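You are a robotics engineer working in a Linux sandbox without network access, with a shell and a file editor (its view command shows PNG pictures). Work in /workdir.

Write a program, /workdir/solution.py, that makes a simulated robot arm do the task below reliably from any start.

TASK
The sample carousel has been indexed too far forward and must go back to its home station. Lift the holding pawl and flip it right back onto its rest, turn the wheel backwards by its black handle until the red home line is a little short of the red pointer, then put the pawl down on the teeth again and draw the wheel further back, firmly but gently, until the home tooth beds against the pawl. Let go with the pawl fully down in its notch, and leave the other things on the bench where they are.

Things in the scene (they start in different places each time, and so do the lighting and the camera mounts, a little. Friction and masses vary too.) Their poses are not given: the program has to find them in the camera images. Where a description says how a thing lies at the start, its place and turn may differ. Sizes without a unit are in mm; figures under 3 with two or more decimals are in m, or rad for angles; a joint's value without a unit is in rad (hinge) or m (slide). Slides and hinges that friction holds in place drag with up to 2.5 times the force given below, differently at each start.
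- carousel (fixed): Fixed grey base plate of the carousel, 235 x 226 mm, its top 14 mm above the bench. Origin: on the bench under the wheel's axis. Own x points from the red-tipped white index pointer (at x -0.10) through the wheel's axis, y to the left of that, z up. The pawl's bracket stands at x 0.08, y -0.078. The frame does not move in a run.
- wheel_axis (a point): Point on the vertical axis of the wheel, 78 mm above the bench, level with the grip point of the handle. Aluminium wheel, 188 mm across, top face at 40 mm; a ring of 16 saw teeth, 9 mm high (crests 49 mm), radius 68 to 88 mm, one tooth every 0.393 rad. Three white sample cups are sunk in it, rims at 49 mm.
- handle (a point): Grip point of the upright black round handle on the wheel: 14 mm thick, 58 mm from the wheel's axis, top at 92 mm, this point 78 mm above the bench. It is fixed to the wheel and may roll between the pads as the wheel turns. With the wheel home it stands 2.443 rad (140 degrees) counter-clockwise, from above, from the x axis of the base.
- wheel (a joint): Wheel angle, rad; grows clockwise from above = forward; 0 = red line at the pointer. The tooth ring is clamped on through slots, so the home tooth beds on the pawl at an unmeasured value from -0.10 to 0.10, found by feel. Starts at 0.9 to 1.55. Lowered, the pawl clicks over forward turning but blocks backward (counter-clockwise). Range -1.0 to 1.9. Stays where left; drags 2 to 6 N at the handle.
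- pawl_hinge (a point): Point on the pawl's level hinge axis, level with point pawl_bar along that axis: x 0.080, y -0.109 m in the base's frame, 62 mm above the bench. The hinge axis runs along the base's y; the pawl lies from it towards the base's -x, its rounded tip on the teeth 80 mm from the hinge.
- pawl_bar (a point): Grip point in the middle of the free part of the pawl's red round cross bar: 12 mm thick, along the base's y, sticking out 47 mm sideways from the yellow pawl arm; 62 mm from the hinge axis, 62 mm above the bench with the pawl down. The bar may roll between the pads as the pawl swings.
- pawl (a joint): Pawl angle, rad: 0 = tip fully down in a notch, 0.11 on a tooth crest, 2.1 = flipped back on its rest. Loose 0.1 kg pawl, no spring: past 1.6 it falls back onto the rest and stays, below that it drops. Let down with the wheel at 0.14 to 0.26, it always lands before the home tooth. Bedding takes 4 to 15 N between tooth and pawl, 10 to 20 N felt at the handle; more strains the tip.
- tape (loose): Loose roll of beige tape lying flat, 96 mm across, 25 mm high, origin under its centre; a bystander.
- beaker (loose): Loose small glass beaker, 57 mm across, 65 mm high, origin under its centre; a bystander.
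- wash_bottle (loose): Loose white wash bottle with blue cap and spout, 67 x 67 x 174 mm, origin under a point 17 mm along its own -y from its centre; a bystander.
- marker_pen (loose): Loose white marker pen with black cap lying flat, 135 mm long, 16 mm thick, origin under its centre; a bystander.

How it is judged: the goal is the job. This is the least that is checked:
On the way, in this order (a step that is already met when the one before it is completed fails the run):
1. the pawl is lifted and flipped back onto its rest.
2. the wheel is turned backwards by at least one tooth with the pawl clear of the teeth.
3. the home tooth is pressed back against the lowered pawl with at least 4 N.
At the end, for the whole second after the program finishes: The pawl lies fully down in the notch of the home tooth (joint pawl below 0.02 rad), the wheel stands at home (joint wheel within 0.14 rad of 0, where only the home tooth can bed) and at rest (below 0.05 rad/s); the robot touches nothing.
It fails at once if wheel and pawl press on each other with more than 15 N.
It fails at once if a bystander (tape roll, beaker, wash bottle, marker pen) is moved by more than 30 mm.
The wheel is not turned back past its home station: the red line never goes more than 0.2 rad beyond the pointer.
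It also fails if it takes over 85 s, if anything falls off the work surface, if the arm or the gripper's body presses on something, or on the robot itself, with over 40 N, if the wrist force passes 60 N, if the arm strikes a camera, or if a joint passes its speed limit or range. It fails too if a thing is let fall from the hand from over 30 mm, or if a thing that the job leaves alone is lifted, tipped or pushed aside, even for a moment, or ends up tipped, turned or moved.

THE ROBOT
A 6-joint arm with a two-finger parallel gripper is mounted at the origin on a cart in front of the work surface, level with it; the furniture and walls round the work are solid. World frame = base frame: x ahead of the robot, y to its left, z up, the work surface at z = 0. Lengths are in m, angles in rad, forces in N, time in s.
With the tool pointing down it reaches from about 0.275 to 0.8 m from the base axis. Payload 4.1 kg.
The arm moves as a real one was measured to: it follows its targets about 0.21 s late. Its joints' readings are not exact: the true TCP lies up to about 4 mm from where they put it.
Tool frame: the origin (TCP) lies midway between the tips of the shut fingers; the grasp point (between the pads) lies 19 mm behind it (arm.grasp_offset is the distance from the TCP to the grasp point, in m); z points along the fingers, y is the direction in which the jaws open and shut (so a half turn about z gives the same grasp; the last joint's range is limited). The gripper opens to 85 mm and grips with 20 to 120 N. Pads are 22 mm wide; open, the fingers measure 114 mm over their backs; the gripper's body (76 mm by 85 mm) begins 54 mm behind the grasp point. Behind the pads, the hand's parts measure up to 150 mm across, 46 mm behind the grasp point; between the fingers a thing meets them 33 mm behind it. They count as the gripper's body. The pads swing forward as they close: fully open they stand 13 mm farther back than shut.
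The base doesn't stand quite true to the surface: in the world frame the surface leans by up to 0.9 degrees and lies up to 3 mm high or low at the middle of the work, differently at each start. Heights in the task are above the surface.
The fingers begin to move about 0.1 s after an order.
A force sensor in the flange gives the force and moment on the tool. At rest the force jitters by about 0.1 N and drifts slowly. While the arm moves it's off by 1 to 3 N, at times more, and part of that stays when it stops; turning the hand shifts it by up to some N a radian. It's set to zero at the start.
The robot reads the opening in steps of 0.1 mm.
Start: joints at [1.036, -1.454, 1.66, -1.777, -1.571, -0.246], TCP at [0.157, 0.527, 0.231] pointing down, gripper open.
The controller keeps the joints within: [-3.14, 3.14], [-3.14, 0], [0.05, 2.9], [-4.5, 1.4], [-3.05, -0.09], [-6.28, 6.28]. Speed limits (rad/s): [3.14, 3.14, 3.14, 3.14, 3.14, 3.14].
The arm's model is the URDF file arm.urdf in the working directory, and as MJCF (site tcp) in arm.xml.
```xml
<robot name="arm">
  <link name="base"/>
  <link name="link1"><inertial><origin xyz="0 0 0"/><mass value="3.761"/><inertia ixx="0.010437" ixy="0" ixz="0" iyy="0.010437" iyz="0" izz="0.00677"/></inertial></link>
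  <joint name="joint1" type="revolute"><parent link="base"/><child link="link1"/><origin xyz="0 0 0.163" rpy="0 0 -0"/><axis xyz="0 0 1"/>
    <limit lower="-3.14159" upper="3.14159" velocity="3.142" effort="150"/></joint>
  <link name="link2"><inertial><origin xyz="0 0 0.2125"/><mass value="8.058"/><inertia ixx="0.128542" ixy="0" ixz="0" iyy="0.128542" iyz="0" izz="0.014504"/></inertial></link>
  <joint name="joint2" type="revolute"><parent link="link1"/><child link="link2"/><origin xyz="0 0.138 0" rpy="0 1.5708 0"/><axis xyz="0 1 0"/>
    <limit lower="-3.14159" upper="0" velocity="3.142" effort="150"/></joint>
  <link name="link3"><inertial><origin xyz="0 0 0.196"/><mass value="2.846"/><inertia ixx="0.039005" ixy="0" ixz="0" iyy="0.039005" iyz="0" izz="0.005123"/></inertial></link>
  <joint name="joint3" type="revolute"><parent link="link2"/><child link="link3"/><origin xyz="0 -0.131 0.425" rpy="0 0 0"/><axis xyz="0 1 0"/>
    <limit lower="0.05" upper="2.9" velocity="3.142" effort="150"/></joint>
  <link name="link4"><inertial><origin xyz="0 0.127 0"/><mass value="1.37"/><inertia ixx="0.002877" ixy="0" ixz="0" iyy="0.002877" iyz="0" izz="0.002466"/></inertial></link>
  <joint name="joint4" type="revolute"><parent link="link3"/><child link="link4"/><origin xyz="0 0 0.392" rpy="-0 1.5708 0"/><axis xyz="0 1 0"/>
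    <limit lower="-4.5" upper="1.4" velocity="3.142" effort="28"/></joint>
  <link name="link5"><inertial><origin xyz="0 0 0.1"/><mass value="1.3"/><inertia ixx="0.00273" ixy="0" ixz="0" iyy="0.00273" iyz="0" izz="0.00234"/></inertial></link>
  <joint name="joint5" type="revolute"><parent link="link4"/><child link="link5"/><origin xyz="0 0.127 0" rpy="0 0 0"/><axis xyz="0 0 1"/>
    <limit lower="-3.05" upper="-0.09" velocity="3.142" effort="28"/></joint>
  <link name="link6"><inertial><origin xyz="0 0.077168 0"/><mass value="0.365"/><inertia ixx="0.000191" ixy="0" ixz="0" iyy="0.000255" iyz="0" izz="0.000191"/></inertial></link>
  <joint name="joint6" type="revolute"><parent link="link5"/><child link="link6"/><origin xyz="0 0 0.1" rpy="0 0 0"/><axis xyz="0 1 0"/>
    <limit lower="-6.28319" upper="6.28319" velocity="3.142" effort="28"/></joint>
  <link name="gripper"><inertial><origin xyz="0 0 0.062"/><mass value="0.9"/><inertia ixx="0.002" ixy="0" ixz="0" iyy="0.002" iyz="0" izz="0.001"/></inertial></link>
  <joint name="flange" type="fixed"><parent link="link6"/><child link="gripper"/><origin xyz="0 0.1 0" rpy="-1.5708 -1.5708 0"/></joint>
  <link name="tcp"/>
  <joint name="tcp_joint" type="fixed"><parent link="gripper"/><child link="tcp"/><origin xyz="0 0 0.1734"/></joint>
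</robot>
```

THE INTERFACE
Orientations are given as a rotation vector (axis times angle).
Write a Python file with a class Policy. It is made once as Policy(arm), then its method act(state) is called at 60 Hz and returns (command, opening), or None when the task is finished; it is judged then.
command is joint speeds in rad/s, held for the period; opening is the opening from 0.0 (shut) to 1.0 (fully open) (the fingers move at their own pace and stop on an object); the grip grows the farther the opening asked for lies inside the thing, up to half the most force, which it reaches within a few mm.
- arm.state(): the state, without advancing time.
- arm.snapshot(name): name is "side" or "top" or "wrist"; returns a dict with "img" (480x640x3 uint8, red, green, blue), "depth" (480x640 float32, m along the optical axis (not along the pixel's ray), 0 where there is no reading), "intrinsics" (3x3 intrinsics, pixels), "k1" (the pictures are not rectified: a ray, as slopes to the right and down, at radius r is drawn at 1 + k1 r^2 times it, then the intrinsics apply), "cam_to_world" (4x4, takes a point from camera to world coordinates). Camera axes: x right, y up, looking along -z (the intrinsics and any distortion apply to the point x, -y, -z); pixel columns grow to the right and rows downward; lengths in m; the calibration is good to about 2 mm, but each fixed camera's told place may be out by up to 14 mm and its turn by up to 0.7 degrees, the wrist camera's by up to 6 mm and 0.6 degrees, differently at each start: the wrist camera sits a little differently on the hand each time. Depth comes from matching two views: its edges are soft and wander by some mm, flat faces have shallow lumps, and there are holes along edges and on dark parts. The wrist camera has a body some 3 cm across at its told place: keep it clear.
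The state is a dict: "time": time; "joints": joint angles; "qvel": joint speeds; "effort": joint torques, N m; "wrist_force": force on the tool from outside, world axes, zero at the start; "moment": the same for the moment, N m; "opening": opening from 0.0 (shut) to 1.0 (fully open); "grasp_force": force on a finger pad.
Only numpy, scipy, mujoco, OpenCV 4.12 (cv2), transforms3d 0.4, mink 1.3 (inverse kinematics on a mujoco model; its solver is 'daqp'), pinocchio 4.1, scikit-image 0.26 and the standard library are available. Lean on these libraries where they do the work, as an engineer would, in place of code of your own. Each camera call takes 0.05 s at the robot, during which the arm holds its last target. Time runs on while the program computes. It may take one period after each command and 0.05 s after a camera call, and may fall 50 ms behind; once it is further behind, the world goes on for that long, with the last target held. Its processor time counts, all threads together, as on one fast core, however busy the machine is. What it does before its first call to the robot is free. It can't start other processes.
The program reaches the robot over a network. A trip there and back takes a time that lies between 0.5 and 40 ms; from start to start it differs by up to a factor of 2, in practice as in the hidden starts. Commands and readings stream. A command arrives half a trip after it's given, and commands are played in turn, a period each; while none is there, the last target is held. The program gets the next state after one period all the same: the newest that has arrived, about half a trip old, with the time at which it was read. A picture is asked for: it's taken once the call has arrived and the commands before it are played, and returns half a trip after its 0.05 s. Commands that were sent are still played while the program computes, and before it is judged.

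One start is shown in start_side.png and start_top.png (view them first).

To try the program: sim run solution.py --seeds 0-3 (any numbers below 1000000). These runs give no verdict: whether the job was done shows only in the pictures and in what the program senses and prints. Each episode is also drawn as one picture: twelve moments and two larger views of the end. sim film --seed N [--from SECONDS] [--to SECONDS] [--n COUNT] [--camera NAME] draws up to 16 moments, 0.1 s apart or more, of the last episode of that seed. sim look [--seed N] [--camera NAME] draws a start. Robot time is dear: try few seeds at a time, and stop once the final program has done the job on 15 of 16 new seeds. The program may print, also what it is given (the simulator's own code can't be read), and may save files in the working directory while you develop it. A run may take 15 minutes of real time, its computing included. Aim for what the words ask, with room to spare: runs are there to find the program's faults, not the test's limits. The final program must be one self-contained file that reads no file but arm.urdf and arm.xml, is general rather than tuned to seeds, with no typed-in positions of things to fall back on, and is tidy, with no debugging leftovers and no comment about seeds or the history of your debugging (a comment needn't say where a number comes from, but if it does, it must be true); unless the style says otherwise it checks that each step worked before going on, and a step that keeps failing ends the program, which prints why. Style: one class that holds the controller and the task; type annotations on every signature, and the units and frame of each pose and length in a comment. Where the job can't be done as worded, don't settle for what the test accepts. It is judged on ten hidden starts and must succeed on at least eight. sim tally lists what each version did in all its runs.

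```bash
cd /workdir; ls -la; cat arm.xml; sim --help; nproc
```

View /workdir/start_side.png

View /workdir/start_top.png

```text
total 908
drwxr-xr-x  3 agent agent   4096 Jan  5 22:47 .
drwxr-xr-x 23 root  root    4096 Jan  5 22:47 ..
-rw-r--r--  1 agent agent   2853 Jan  1  1970 arm.urdf
-rw-r--r--  1 agent agent   1908 Jan  1  1970 arm.xml
drwxr-xr-x  2 agent agent   4096 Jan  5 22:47 pics
-rw-r--r--  1 agent agent 374220 Jan  1  1970 start_side.png
-rw-r--r--  1 agent agent 529344 Jan  1  1970 start_top.png
<mujoco model="arm">
  <compiler angle="radian" eulerseq="XYZ"/>
  <worldbody>
    <body name="link1" pos="0 0 0.163" euler="0 0 -0">
      <joint name="joint1" axis="0 0 1" range="-3.14159 3.14159" armature="2.92"/>
      <inertial pos="0 0 0" mass="3.761" fullinertia="0.010437 0.010437 0.00677 0 0 0"/>
      <body name="link2" pos="0 0.138 0" euler="0 1.5708 0">
        <joint name="joint2" axis="0 1 0" range="-3.14159 0" armature="2.92"/>
        <inertial pos="0 0 0.2125" mass="8.058" fullinertia="0.128542 0.128542 0.014504 0 0 0"/>
        <body name="link3" pos="0 -0.131 0.425" euler="0 0 0">
          <joint name="joint3" axis="0 1 0" range="0.05 2.9" armature="2.59"/>
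          <inertial pos="0 0 0.196" mass="2.846" fullinertia="0.039005 0.039005 0.005123 0 0 0"/>
          <body name="link4" pos="0 0 0.392" euler="-0 1.5708 0">
            <joint name="joint4" axis="0 1 0" range="-4.5 1.4" armature="0.302"/>
            <inertial pos="0 0.127 0" mass="1.37" fullinertia="0.002877 0.002877 0.002466 0 0 0"/>
            <body name="link5" pos="0 0.127 0" euler="0 0 0">
              <joint name="joint5" axis="0 0 1" range="-3.05 -0.09" armature="0.297"/>
              <inertial pos="0 0 0.1" mass="1.3" fullinertia="0.00273 0.00273 0.00234 0 0 0"/>
              <body name="link6" pos="0 0 0.1" euler="0 0 0">
                <joint name="joint6" axis="0 1 0" range="-6.28319 6.28319" armature="0.292"/>
                <inertial pos="0 0.077168 0" mass="0.365" fullinertia="0.000191 0.000255 0.000191 0 0 0"/>
                <body name="gripper" pos="0 0.1 0" euler="-1.5708 -1.5708 0">
                  <inertial pos="0 0 0.062" mass="0.9" diaginertia="0.002 0.002 0.001"/>
                  <site name="tcp" pos="0 0 0.1734"/>
                </body>
              </body>
            </body>
          </body>
        </body>
      </body>
    </body>
  </worldbody>
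</mujoco>usage: sim [-h] {run,look,film,tally} ...

positional arguments:
  {run,look,film,tally}

options:
  -h, --help            show this help message and exit
4
```

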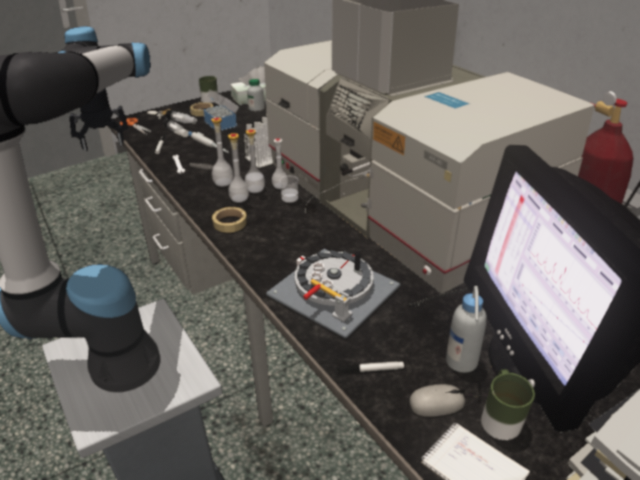

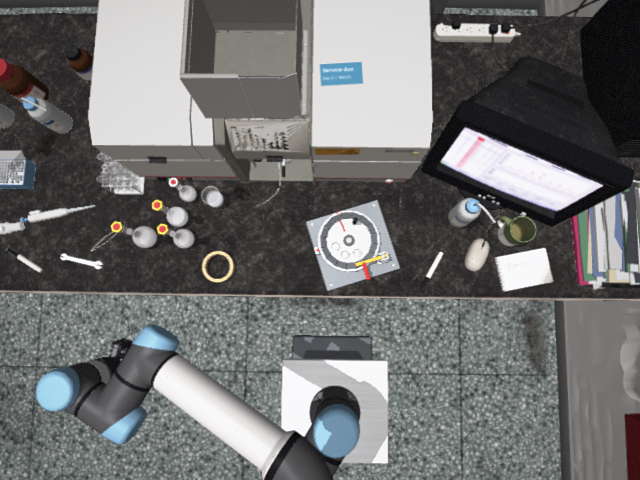

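```bash
cd /workdir; for c in run look film tally; do sim $c --help; done; for s in 1 2 3 4 5 6; do sim look --seed $s --camera top; done; sim look --seed 1 --camera wrist; ls pics; which python python3; python3 -c "import matplotlib"
```

```text
usage: sim run [-h] [--seeds SEEDS] [--film] program

positional arguments:
  program

options:
  -h, --help     show this help message and exit
  --seeds SEEDS
  --film
usage: sim look [-h] [--seed SEED] [--camera CAMERA]

options:
  -h, --help       show this help message and exit
  --seed SEED
  --camera CAMERA
usage: sim film [-h] [--seed SEED] [--from START] [--to STOP] [--n N]
                [--camera CAMERA]

options:
  -h, --help       show this help message and exit
  --seed SEED
  --from START
  --to STOP
  --n N
  --camera CAMERA
usage: sim tally [-h] [program]

positional arguments:
  program

options:
  -h, --help  show this help message and exit
picture: /workdir/pics/look_1.png
picture: /workdir/pics/look_2.png
picture: /workdir/pics/look_3.png
picture: /workdir/pics/look_4.png
picture: /workdir/pics/look_5.png
picture: /workdir/pics/look_6.png
picture: /workdir/pics/look_7.png
look_1.png
look_2.png
look_3.png
look_4.png
look_5.png
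look_6.png
look_7.png
/bin/python
/bin/python3
Traceback (most recent call last):
  File "<string>", line 1, in <module>
    import matplotlib
ModuleNotFoundError: No module named 'matplotlib'
```

```bash
cd /workdir; python3 -c "
import cv2,numpy as np
I=[cv2.imread(f'pics/look_{i}.png') for i in range(1,8)]
print([i.shape for i in I])
cv2.imwrite('m.png',np.vstack([np.hstack(I[:3]),np.hstack(I[3:6])]))"
```

View /workdir/m.png

View /workdir/pics/look_7.png

```text
[(480, 640, 3), (480, 640, 3), (480, 640, 3), (480, 640, 3), (480, 640, 3), (480, 640, 3), (480, 640, 3)]
```

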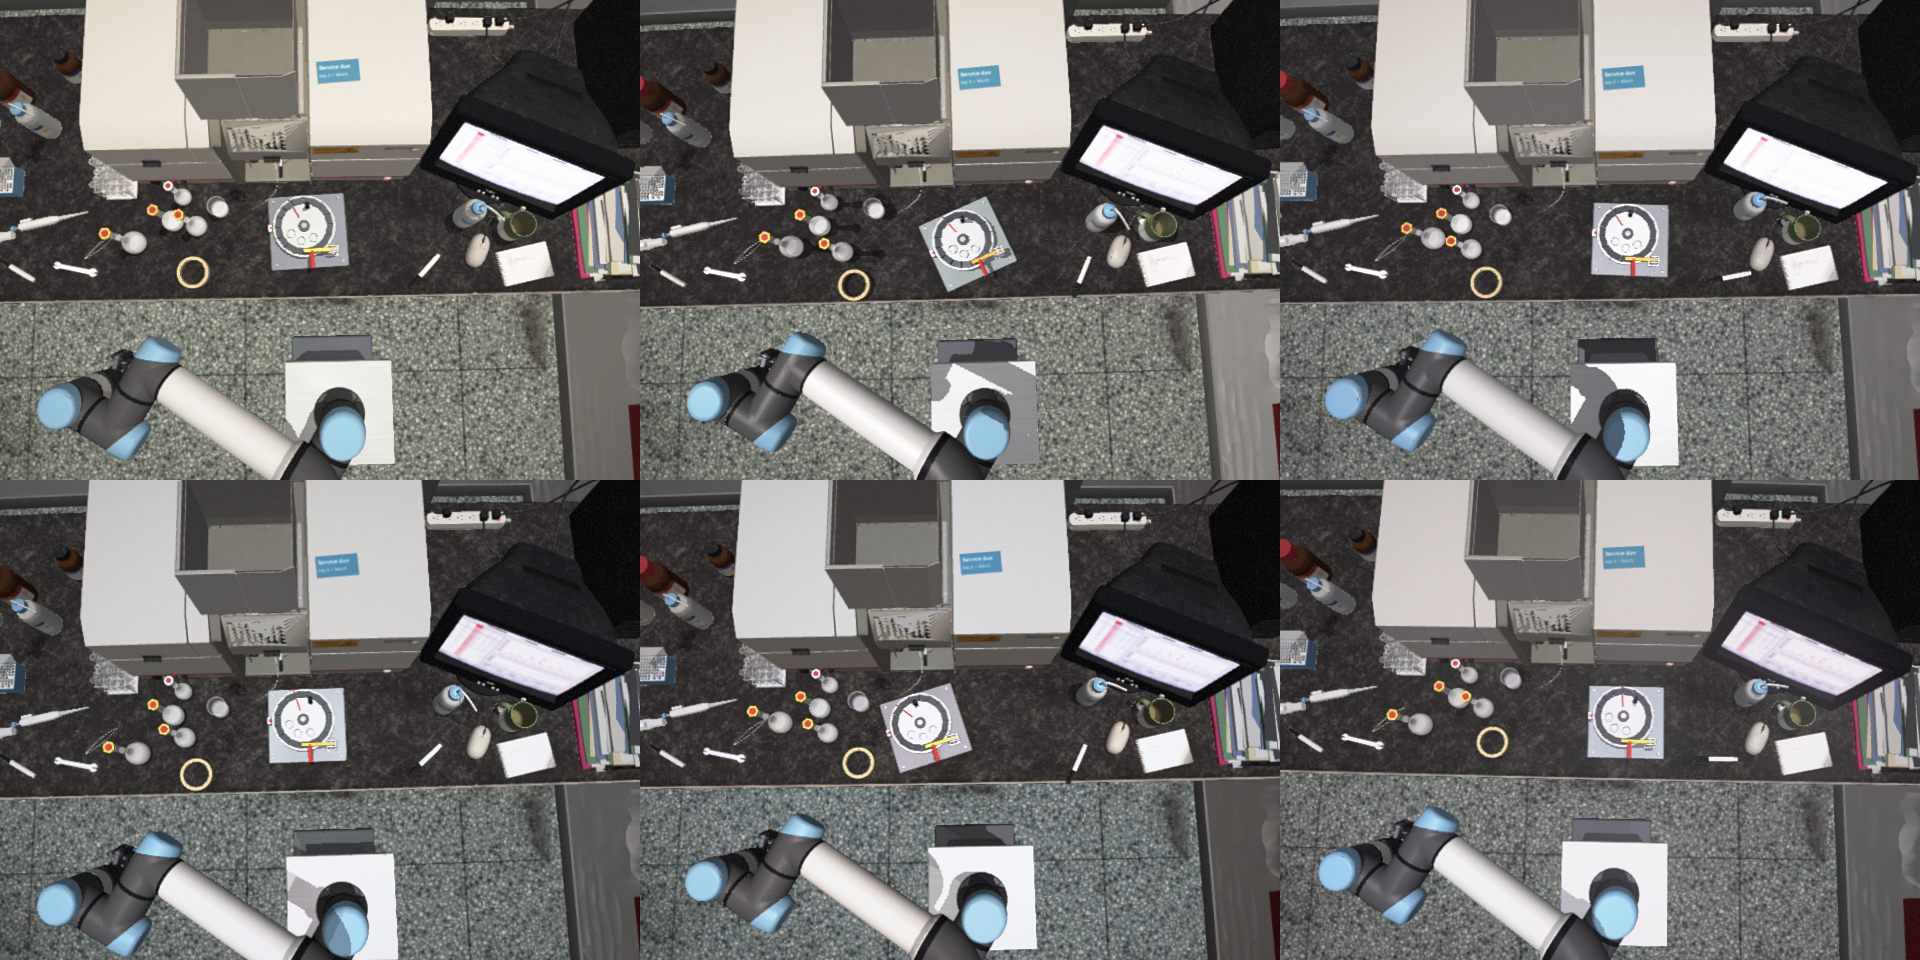

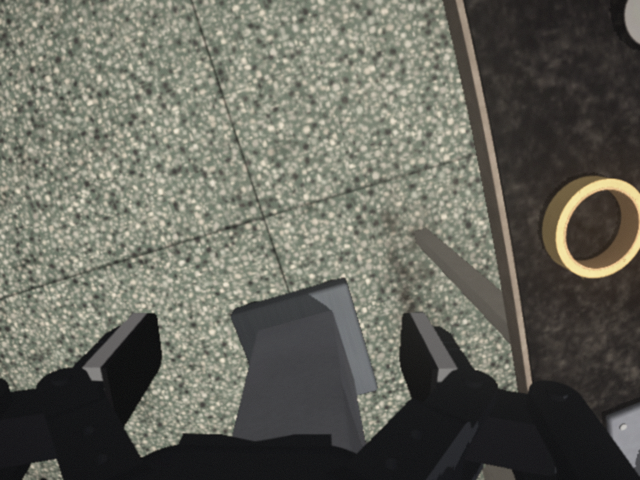

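```bash
cd /workdir; mkdir -p d; cat > p0.py <<'E'
import numpy as np,pickle,mujoco
class Policy:
    def __init__(s,arm):
        s.arm=arm
        np.set_printoptions(precision=4,suppress=True)
        D={n:arm.snapshot(n) for n in('top','side','wrist')}
        D['st']=arm.state(); print(D['st'],arm.grasp_offset,[a for a in dir(arm) if a[0]!='_'])
        pickle.dump(D,open('d/p0.pkl','wb'))
        m=mujoco.MjModel.from_xml_path('arm.xml');d=mujoco.MjData(m);d.qpos[:]=D['st']['joints'];mujoco.mj_forward(m,d)
        T=np.eye(4);T[:3,:3]=d.site_xmat[0].reshape(3,3);T[:3,3]=d.site_xpos[0];print(T)
        for n in('top','side','wrist'):print(n,D[n]['intrinsics'],D[n]['k1'],D[n]['cam_to_world'],sep='\n')
        print(np.linalg.inv(T)@D['wrist']['cam_to_world'])
    def act(s,st): return None
E
sim run p0.py --seeds 0
```

```text
seed 0: ran (1.46 s)
  peaks (forces smoothed over 0.04 s; joint_speed as a share of its limit): {'wrist_N': 0.02, 'joint_speed': 0.0}
  printed:
    {'time': 0.1583, 'joints': array([ 1.0359, -1.4535,  1.66  , -1.7773, -1.5708, -0.2461]), 'qvel': array([ 0.0019, -0.0011, -0.    , -0.0004,  0.0001,  0.0004]), 'effort': array([ -0.0108, -28.2525, -22.6664,  -2.5131,   0.0008,  -0.0068]), 'wrist_force': array([-0.203 ,  0.1524, -0.2427]), 'moment': array([-0.0004,  0.0006, -0.0001]), 'grasp_force': 0.0, 'opening': 0.9998360655737705} 0.0187 ['Unreachable', 'grasp_offset', 'snapshot', 'state']
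    [[ 0.2848  0.9586  0.      0.1566]
     [ 0.9586 -0.2848 -0.      0.5272]
     [-0.      0.     -1.      0.2313]
     [ 0.      0.      0.      1.    ]]
    top
    [[451.1716   0.     321.9647]
     [  0.     451.1716 242.5401]
     [  0.       0.       1.    ]]
    -0.033496754652949524
    [[-0.0031  0.9897 -0.1431  0.3416]
     [-1.     -0.004  -0.0064  0.0561]
     [-0.0069  0.1431  0.9897  1.3846]
     [ 0.      0.      0.      1.    ]]
    side
    [[543.4818   0.     317.4225]
     [  0.     543.4818 236.5169]
     [  0.       0.       1.    ]]
    -0.16766319741884236
    [[ 0.8138  0.3496 -0.4643 -0.1043]
     [-0.5803  0.4455 -0.6817 -0.8547]
     [-0.0315  0.8242  0.5654  0.8169]
     [ 0.      0.      0.      1.    ]]
    wrist
    [[409.0179   0.     312.7157]
     [  0.     409.0179 239.8549]
     [  0.       0.       1.    ]]
    -0.09198683223783241
    [[ 0.9584  0.2747  0.0775  0.1853]
     [-0.2854  0.9219  0.2621  0.591 ]
     [ 0.0005 -0.2733  0.9619  0.3736]
     [ 0.      0.      0.      1.    ]]
    [[-0.0006  0.9619  0.2733  0.0693]
     [ 1.      0.0007 -0.0004  0.0093]
     [-0.0005  0.2733 -0.9619 -0.1423]
     [ 0.      0.      0.      1.    ]]
1 run
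```

```bash
cd /workdir; cat > u.py <<'E'
import numpy as np,cv2,pickle
np.set_printoptions(precision=4,suppress=True,linewidth=160)
def rays(s):
    K=s['intrinsics'];v,u=np.mgrid[:480,:640];x=(u-K[0,2])/K[0,0];y=(v-K[1,2])/K[1,1]
    f=np.ones_like(x)
    for _ in range(8): f=1+s['k1']*(x*x+y*y)/f**2
    return np.dstack([x/f,-y/f,-np.ones_like(x)])
def cloud(s):
    T=s['cam_to_world'];P=(rays(s)*s['depth'][...,None])@T[:3,:3].T+T[:3,3];P[s['depth']<=0]=np.nan;return P
def proj(s,P):
    T=s['cam_to_world'];c=(P-T[:3,3])@T[:3,:3];x=c[...,0]/-c[...,2];y=c[...,1]/c[...,2];f=1+s['k1']*(x*x+y*y);K=s['intrinsics']
    return np.stack([K[0,0]*x*f+K[0,2],K[1,1]*y*f+K[1,2]],-1)
E
python3 -c "
from u import *
D=pickle.load(open('d/p0.pkl','rb'))
H=np.full((24,30),-9.)
for n in ('top','side'):
  P=cloud(D[n]).reshape(-1,3);P=P[np.isfinite(P[:,0])]
  i=((0.98-P[:,0])/.03).astype(int);j=((0.75-P[:,1])/.05).astype(int);k=(i>=0)&(i<24)&(j>=0)&(j<30)&(P[:,0]<.98)&(P[:,1]<.75)
  np.maximum.at(H,(i[k],j[k]),P[k,2])
print('    ',' '.join('%3d'%(100*(0.725-j*.05)) for j in range(30)))
for i in range(24):print('%.2f'%(0.965-i*.03),' '.join('%3d'%max(-9,h*100) for h in H[i]))
cv2.imwrite('m.png',np.hstack([cv2.resize(D['top']['img'][185:305,290:410,::-1],None,fx=6,fy=6,interpolation=cv2.INTER_CUBIC),cv2.resize(D['side']['img'][225:345,260:410,::-1],None,fx=6,fy=6,interpolation=cv2.INTER_CUBIC)]))
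"
```

View /workdir/m.png

```text
      72  67  62  57  52  47  42  37  32  27  22  17  12   7   2  -2  -7 -12 -17 -22 -27 -32 -37 -42 -47 -52 -57 -62 -67 -72
0.96  14  27  38  40  40  40  40  44  54  56  53  53  55  56  40  40  40  40  39  39  29   6   3  27  28  28  27  26  22  -9
0.93  18  22  34  40  40  40  40  44  59  59  41  41  41  56  40  40  40  40  40  39  30   3   4  30  30  29  29  27  26  -9
0.91  33  26  37  40  40  40  40  43  59  59  41  41  41  57  40  40  40  40  39  39  31   4   7  33  32  31  30  29  27  17
0.88  34  -9  37  40  40  40  40  44  59  58  42  41  41  57  40  40  40  39  39  39  34  32  35  35  34  33  32  31  27  19
0.84  -9  35  37  40  40  40  40  44  59  58  43  45  45  57  40  40  39  39  39  39  35  36  37  37  36  35  34  33  29  23
0.81  -9  28  38  40  40  40  40  42  59  59   8  -9  57  58  40  40  39  39  39  39  37  38  39  39  38  37  36  34  31  25
0.78  16  22  38  40  40  40  40  40  59  58  58  57  57  58  40  39  39  39  39  39  41  41  41  39  39  38  37  36  33  -9
0.76  13  26  37  40  40  40  40  40  59  60  60  59  59  58  40  39  39  39  39  39  41  41  41  41  39  39  38  37  35  -9
0.72  12  18  36  39  39  39  39  39  45  55  56  57  57  47  39  39  38  38  38  38  39  41  41  41  41  40  39  38  35  -9
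0.69  12  14  35  37  37  37  37  37  37  37  33  33  33  37  37  37  37  37  37  37  16  38  41  41  41  41  40  39  37  -9
0.67  11  13  13  12  13  26  16  18  23   6   3  17   1  34  19  27  29  19  33  14  11  12  22  40  41  41  41  41  38  -9
0.64   2  10  15  16   4  15   6   6   2   1   4   1   2   4   5   5   2   2   1   3  13  14  13  15  38  41  41  41  40  -9
0.60   2   2   5  17  20  21   6   5   2   1   1   1   3   6   6   8   4   2   1   2  13  18  17   5  13  24  40  41  41  30
0.57   3   3   3   6  19  21   4   5   2   1   1   1   3   6   6   9   5   2   1   1   9  17  17   4   8  12  14  37  36  27
0.54   6   8   7  19   9  11  11   3   5   2   1   2   5   6   6   5   5   2   1   1   1  11   1   1   7   9   9  18  15  27
0.52   2   8  18  23  23   6  13  13  21   5   1   2   4   5   6   5   6   2   1   1   1   1   1   3   3   9   9   3   9  27
0.48   2   2   4  21   9   3   2  18  22   7   1   1   3   6   6   6   7   2   1   1   1   2   1   4   3   8   8   2   1  28
0.45   2   2   2   5   5   4   3   4  20   6   1   1   3   5   7   7   7   2   1   1   2   2   2   4   3   2   1   2   1  31
0.42   2   2   2   2   2   3   3   2   1   1   1   1   2   2   5   7   6   2   1   3   2   1   1   4   1   2   2   3   2  31
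0.40   2   2   2   2   2   1   1   1   1   1   1   1   1   1   4   5   1   1   1   1   1   1   1   1   1   2   2   3   3  31
0.36   2   2   2   2   1   2   1   1   1   1   1   1   1   1   1   1   1   1   1   1   1   1   1   1   1   2   2   1   1  31
0.33   1   0   0   1   0   0   0   0   0   0   0   0   0   0   1   0   0   0   0   0   0   0   0   0   0   0   0   0   0   0
0.31  46  -9  -9  -9  -9  -9  -9  -9  -9  -9  -9  -9  -9  -9  -9  -9  -9  -9  -9  -9  -9  -9  -9  -9  -9  -9  -9  -9  -9  -9
0.28  -9  -9  38  48  50  -9  48  55  55  -9  -9  -9  -9  -9  -9  -9  -9  -9  -9  -9  -9  -9  -9  -9  -9  -9  -9  -9  -9  -9
```

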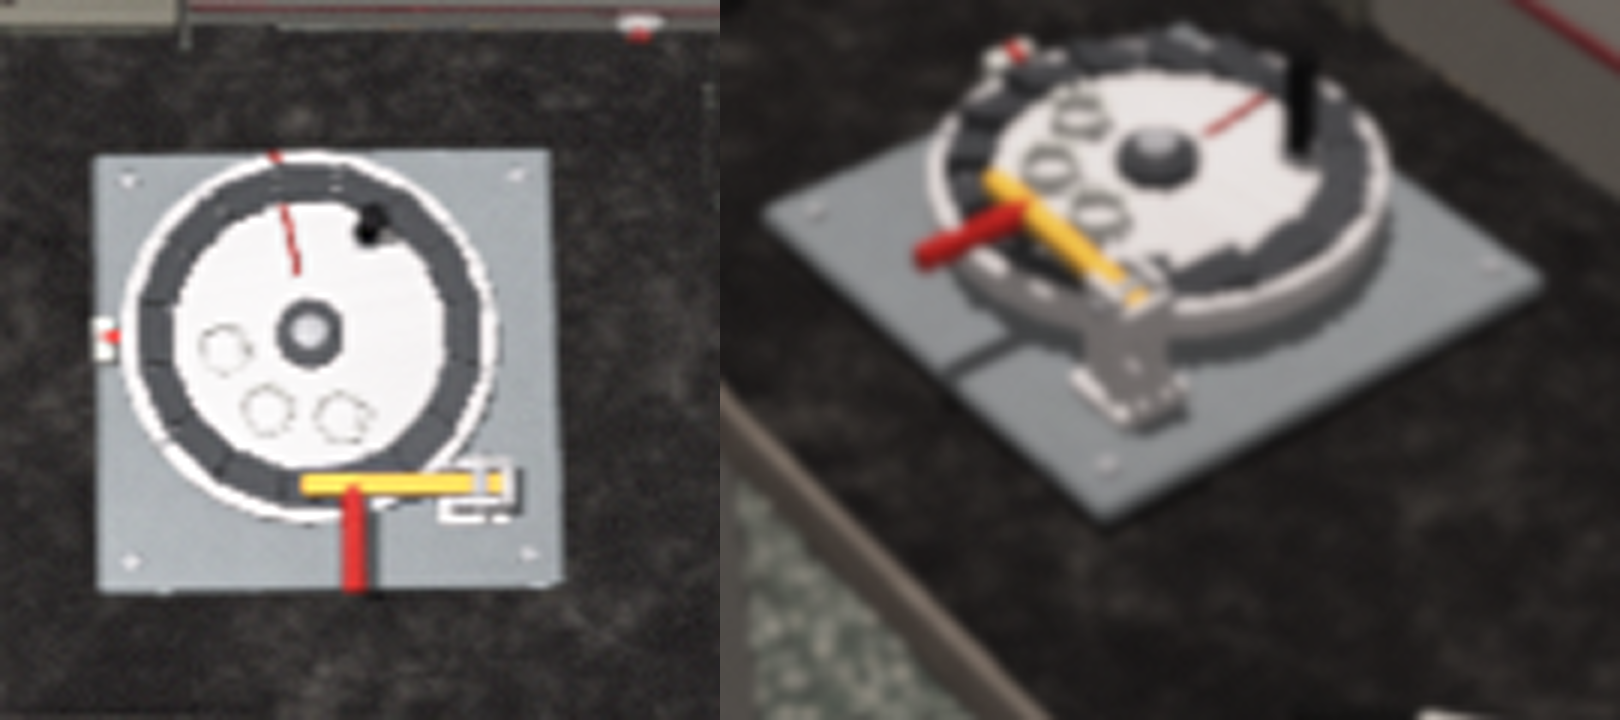

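```bash
cd /workdir; cat > p1.py <<'E'
import numpy as np,pickle,mujoco,mink,cv2,time
from scipy.spatial.transform import Rotation as Rot
def proj(s,P):
    T=s['cam_to_world'];c=(P-T[:3,3])@T[:3,:3];x=c[...,0]/-c[...,2];y=c[...,1]/c[...,2];f=1+s['k1']*(x*x+y*y);K=s['intrinsics']
    return np.stack([K[0,0]*x*f+K[0,2],K[1,1]*y*f+K[1,2]],-1)
class Policy:
    def __init__(s,arm):
        s.arm=arm;s.m=mujoco.MjModel.from_xml_path('arm.xml');s.c=mink.Configuration(s.m);s.t=mink.FrameTask('tcp','site',1.,1.)
        s.st=arm.state();s.c.update(s.st['joints']);T=s.c.get_transform_frame_to_world('tcp','site').as_matrix()
        s.p=np.r_[T[:3,3],np.arctan2(T[1,0],T[0,0])];s.g=s.run();s.o=1.;s.log=[]
    def move(s,p,T):
        a=s.p.copy();n=int(T*60)
        for i in range(1,n+1):
            u=i/n;s.p=a+(p-a)*u**3*(10-15*u+6*u*u);yield
    def run(s):
        D={'top':s.arm.snapshot('top'),'w':[]}
        X,Y=np.meshgrid(np.arange(.2,.9,.002),np.arange(-.6,.6,.002),indexing='ij')
        uv=proj(D['top'],np.dstack([X,Y,X*0+.045])).astype('f4')
        g=cv2.remap(D['top']['img'],uv,None,1).min(2).astype('f4')
        r=np.hypot(*np.mgrid[-44:45,-44:45])*.002
        sc=cv2.matchTemplate(g,((r>.017)&(r<.068)).astype('f4'),cv2.TM_CCOEFF_NORMED,mask=(r<.087).astype('f4'));sc[~np.isfinite(sc)]=0
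        i,j=np.unravel_index(sc.argmax(),sc.shape);c=np.array([X[i+44,0],Y[0,j+44]]);print(c,sc.max())
        if not(.45<c[0]<.6 and abs(c[1])<.2):return
        yield from s.move(s.p+[0,0,.08,0],.8)
        yield from s.move(np.r_[c-[.03,0],.31,0],2.2)
        for yaw in(0,np.pi/2,np.pi):
            yield from s.move(np.r_[c-.03*np.array([np.cos(yaw),np.sin(yaw)]),.18,yaw],1.5)
            yield from s.move(s.p,.6)
            w=s.arm.snapshot('wrist');w['st']=s.st;D['w'].append(w)
        for o in(.5,.2,0):
            s.o=o;yield from s.move(s.p,1.)
            w=s.arm.snapshot('wrist');w['st']=s.st;D['w'].append(w)
        D['log']=s.log
        pickle.dump(D,open('d/p1_%d_%d.pkl'%tuple(c*1000),'wb'))
    def act(s,st):
        s.st=st
        try:next(s.g)
        except StopIteration:return None
        R=Rot.from_euler('xz',[np.pi,s.p[3]]).as_matrix()
        s.t.set_target(mink.SE3.from_rotation_and_translation(mink.SO3.from_matrix(R),s.p[:3]))
        v=mink.solve_ik(s.c,[s.t],1/60,'daqp',damping=1e-9);s.c.integrate_inplace(v,1/60)
        s.log.append(dict(st,q=s.c.q.copy(),p=s.p.copy(),o=s.o))
        return v,s.o
E
sim run p1.py --seeds 0-2; ls d pics; python3 -c "
from u import *;import glob
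R=[]
for f in sorted(glob.glob('d/p1*')):
  D=pickle.load(open(f,'rb'));R.append(np.hstack([D['w'][i]['img'][...,::-1] for i in (0,1,2 if R else 5)]))
cv2.imwrite('m.png',np.vstack(R))
for l in D['log'][::15]:print('%.2f'%l['time'],l['q']-l['joints'],l['wrist_force'].round(1),l['o'],round(l['opening'],3),round(l['grasp_force'],1))
"
```

View /workdir/m.png

```text
seed 0: ran (13.97 s)
  peaks (forces smoothed over 0.04 s; joint_speed as a share of its limit): {'wrist_N': 0.9, 'joint_speed': 0.6}
  printed:
    [0.542 0.008] 0.9027138
seed 1: ran (13.97 s)
  peaks (forces smoothed over 0.04 s; joint_speed as a share of its limit): {'wrist_N': 0.78, 'joint_speed': 0.61}
  printed:
    [0.544 0.112] 0.8521616
seed 2: ran (13.97 s)
  peaks (forces smoothed over 0.04 s; joint_speed as a share of its limit): {'wrist_N': 0.84, 'joint_speed': 0.61}
  printed:
    [0.532 0.052] 0.8843326
seed 0 drawn, picture: /workdir/pics/film_4_0.png
seed 1 drawn, picture: /workdir/pics/film_4_1.png
seed 2 drawn, picture: /workdir/pics/film_4_2.png
3 run
d:
p0.pkl
p1_532_52.pkl
p1_542_8.pkl
p1_544_112.pkl

pics:
film_4_0.png
film_4_1.png
film_4_2.png
look_1.png
look_2.png
look_3.png
look_4.png
look_5.png
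look_6.png
look_7.png
0.00 [-0.  0. -0.  0.  0. -0.] [0. 0. 0.] 1.0 1.0 0.0
0.30 [ 0.     -0.0066 -0.0319  0.0381 -0.     -0.    ] [-0.2  0.2 -0.5] 1.0 1.0 0.0
0.55 [-0.     -0.0091 -0.0822  0.0906 -0.     -0.    ] [0.5 1.4 0.4] 1.0 1.0 0.0
0.80 [-0.     -0.0018 -0.0427  0.045  -0.     -0.    ] [-0.1 -0.3  0.5] 1.0 1.0 0.0
1.05 [-0.0076 -0.0057  0.0006  0.0055 -0.      0.0024] [-0.3 -0.1  0.4] 1.0 1.0 0.0
1.30 [-0.0508 -0.0343  0.0364 -0.0021 -0.0001  0.0137] [-1.   0.6  1.3] 1.0 1.0 0.0
1.55 [-0.1208 -0.0644  0.0655 -0.0012 -0.0001  0.0219] [-1.2  1.3  0.2] 1.0 1.0 0.0
1.80 [-0.1907 -0.062   0.0588  0.0031 -0.0001  0.0176] [-3.3  1.4  2.1] 1.0 1.0 0.0
2.05 [-0.2192 -0.0173  0.0165  0.0009 -0.      0.0171] [-3.4 -0.1  0.6] 1.0 1.0 0.0
2.30 [-0.1848  0.0351 -0.0311 -0.0039  0.      0.0326] [-2.1 -0.2  0.4] 1.0 1.0 0.0
2.55 [-0.1171  0.0531 -0.0506 -0.0025  0.0001  0.0408] [-5.6 -0.2 -1.2] 1.0 1.0 0.0
2.80 [-0.0526  0.034  -0.0342  0.      0.0001  0.0264] [-6.5 -1.1  1.6] 1.0 1.0 0.0
3.05 [-0.0114  0.0082 -0.0085  0.0002  0.0001  0.0066] [-6.7 -1.  -0.5] 1.0 1.0 0.0
3.30 [-0.0012  0.0011  0.0116 -0.0127  0.      0.0008] [-7.4 -0.1  0.2] 1.0 1.0 0.0
3.55 [-0.0001  0.0029  0.0485 -0.051  -0.      0.0001] [-6.9  0.7  0. ] 1.0 1.0 0.0
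3.80 [-0.      0.0104  0.073  -0.083  -0.      0.    ] [-6.  -0.   0.6] 1.0 1.0 0.0
4.05 [-0.      0.0172  0.0664 -0.0836 -0.      0.    ] [-6.8  1.1  0.4] 1.0 1.0 0.0
4.30 [ 0.      0.0137  0.0375 -0.0514 -0.      0.    ] [-6.4  0.3 -0.2] 1.0 1.0 0.0
4.55 [ 0.      0.0036  0.0091 -0.0131 -0.      0.    ] [-6.2  0.3  0.3] 1.0 1.0 0.0
4.80 [ 0.      0.0004  0.001  -0.0015 -0.     -0.    ] [-6.7  0.5  0.5] 1.0 1.0 0.0
5.05 [ 0.      0.      0.0001 -0.0002 -0.      0.    ] [-7.   0.1  0.5] 1.0 1.0 0.0
5.36 [-0.0006  0.0006 -0.0007  0.     -0.     -0.0183] [-6.9  0.2  0.5] 1.0 1.0 0.0
5.61 [-0.0059  0.0057 -0.0063  0.0006 -0.     -0.1692] [-7.1  0.5  0. ] 1.0 1.0 0.0
5.86 [-0.0121  0.0123 -0.0138  0.0015 -0.     -0.3581] [-5.5 -0.7  0.1] 1.0 1.0 0.0
6.11 [-0.014   0.0149 -0.017   0.0021  0.     -0.4267] [-3.6  0.7  0.1] 1.0 1.0 0.0
6.36 [-0.0103  0.0115 -0.0133  0.0018  0.     -0.323 ] [-1.   0.6 -0.6] 1.0 1.0 0.0
6.61 [-0.0039  0.0044 -0.0052  0.0008  0.     -0.1251] [ 0.3  1.  -0.8] 1.0 1.0 0.0
6.86 [-0.0005  0.0006 -0.0007  0.0001  0.     -0.0177] [ 1.3  2.3 -0.2] 1.0 1.0 0.0
7.11 [-0.0001  0.0001 -0.0001  0.     -0.     -0.0019] [1.3 1.9 0.3] 1.0 1.0 0.0
7.41 [ 0.      0.0001 -0.0001 -0.      0.     -0.0013] [1.2 1.3 0.2] 1.0 1.0 0.0
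7.66 [ 0.0035  0.0046 -0.0054  0.0008  0.     -0.087 ] [0.4 1.  0.5] 1.0 1.0 0.0
7.91 [ 0.0107  0.0143 -0.017   0.0026  0.     -0.2693] [1.2 1.6 0.7] 1.0 1.0 0.0
8.16 [ 0.0151  0.0208 -0.0251  0.0043  0.     -0.3909] [ 3.4  3.5 -0.4] 1.0 1.0 0.0
8.41 [ 0.0134  0.019  -0.0234  0.0044  0.     -0.3574] [3.1 6.1 0.8] 1.0 1.0 0.0
8.66 [ 0.007   0.0102 -0.0127  0.0025 -0.     -0.1915] [-0.1  8.7 -0.7] 1.0 1.0 0.0
8.91 [ 0.0014  0.002  -0.0026  0.0006 -0.     -0.0388] [-0.7  8.9 -0.7] 1.0 1.0 0.0
9.16 [ 0.0001  0.0002 -0.0003  0.0001  0.     -0.0043] [-0.1  9.1  0.3] 1.0 1.0 0.0
9.41 [ 0.      0.     -0.     -0.      0.     -0.0004] [-0.1  9.5  0.5] 1.0 1.0 0.0
9.71 [ 0.  0. -0. -0.  0. -0.] [-0.2  9.4  0. ] 0.5 0.857 0.0
9.96 [ 0. -0.  0. -0.  0.  0.] [-0.2  9.2  0.5] 0.5 0.5 0.0
10.21 [ 0.  0.  0. -0.  0.  0.] [-0.3  9.5  0.3] 0.5 0.5 0.0
10.46 [ 0.  0. -0. -0.  0.  0.] [-0.3  9.5  0. ] 0.5 0.5 0.0
10.77 [ 0.  0. -0. -0.  0.  0.] [ 0.1  9.  -0. ] 0.2 0.344 0.0
11.02 [ 0.  0.  0. -0.  0.  0.] [-0.2  9.3  0.2] 0.2 0.199 0.0
11.27 [0. 0. 0. 0. 0. 0.] [-0.2  9.3 -0.1] 0.2 0.199 0.0
11.52 [-0.  0. -0. -0.  0.  0.] [-0.   9.2  0.4] 0.2 0.199 0.0
11.82 [-0.  0.  0. -0.  0.  0.] [-0.1  9.1 -0. ] 0 0.044 0.0
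12.07 [ 0.  0. -0. -0.  0.  0.] [-0.   8.7  0.1] 0 0.0 0.0
12.32 [ 0.  0.  0. -0.  0.  0.] [-0.2  9.3  0.2] 0 0.0 0.0
12.57 [ 0.  0.  0. -0.  0.  0.] [0.  9.2 0.2] 0 0.0 0.0
```

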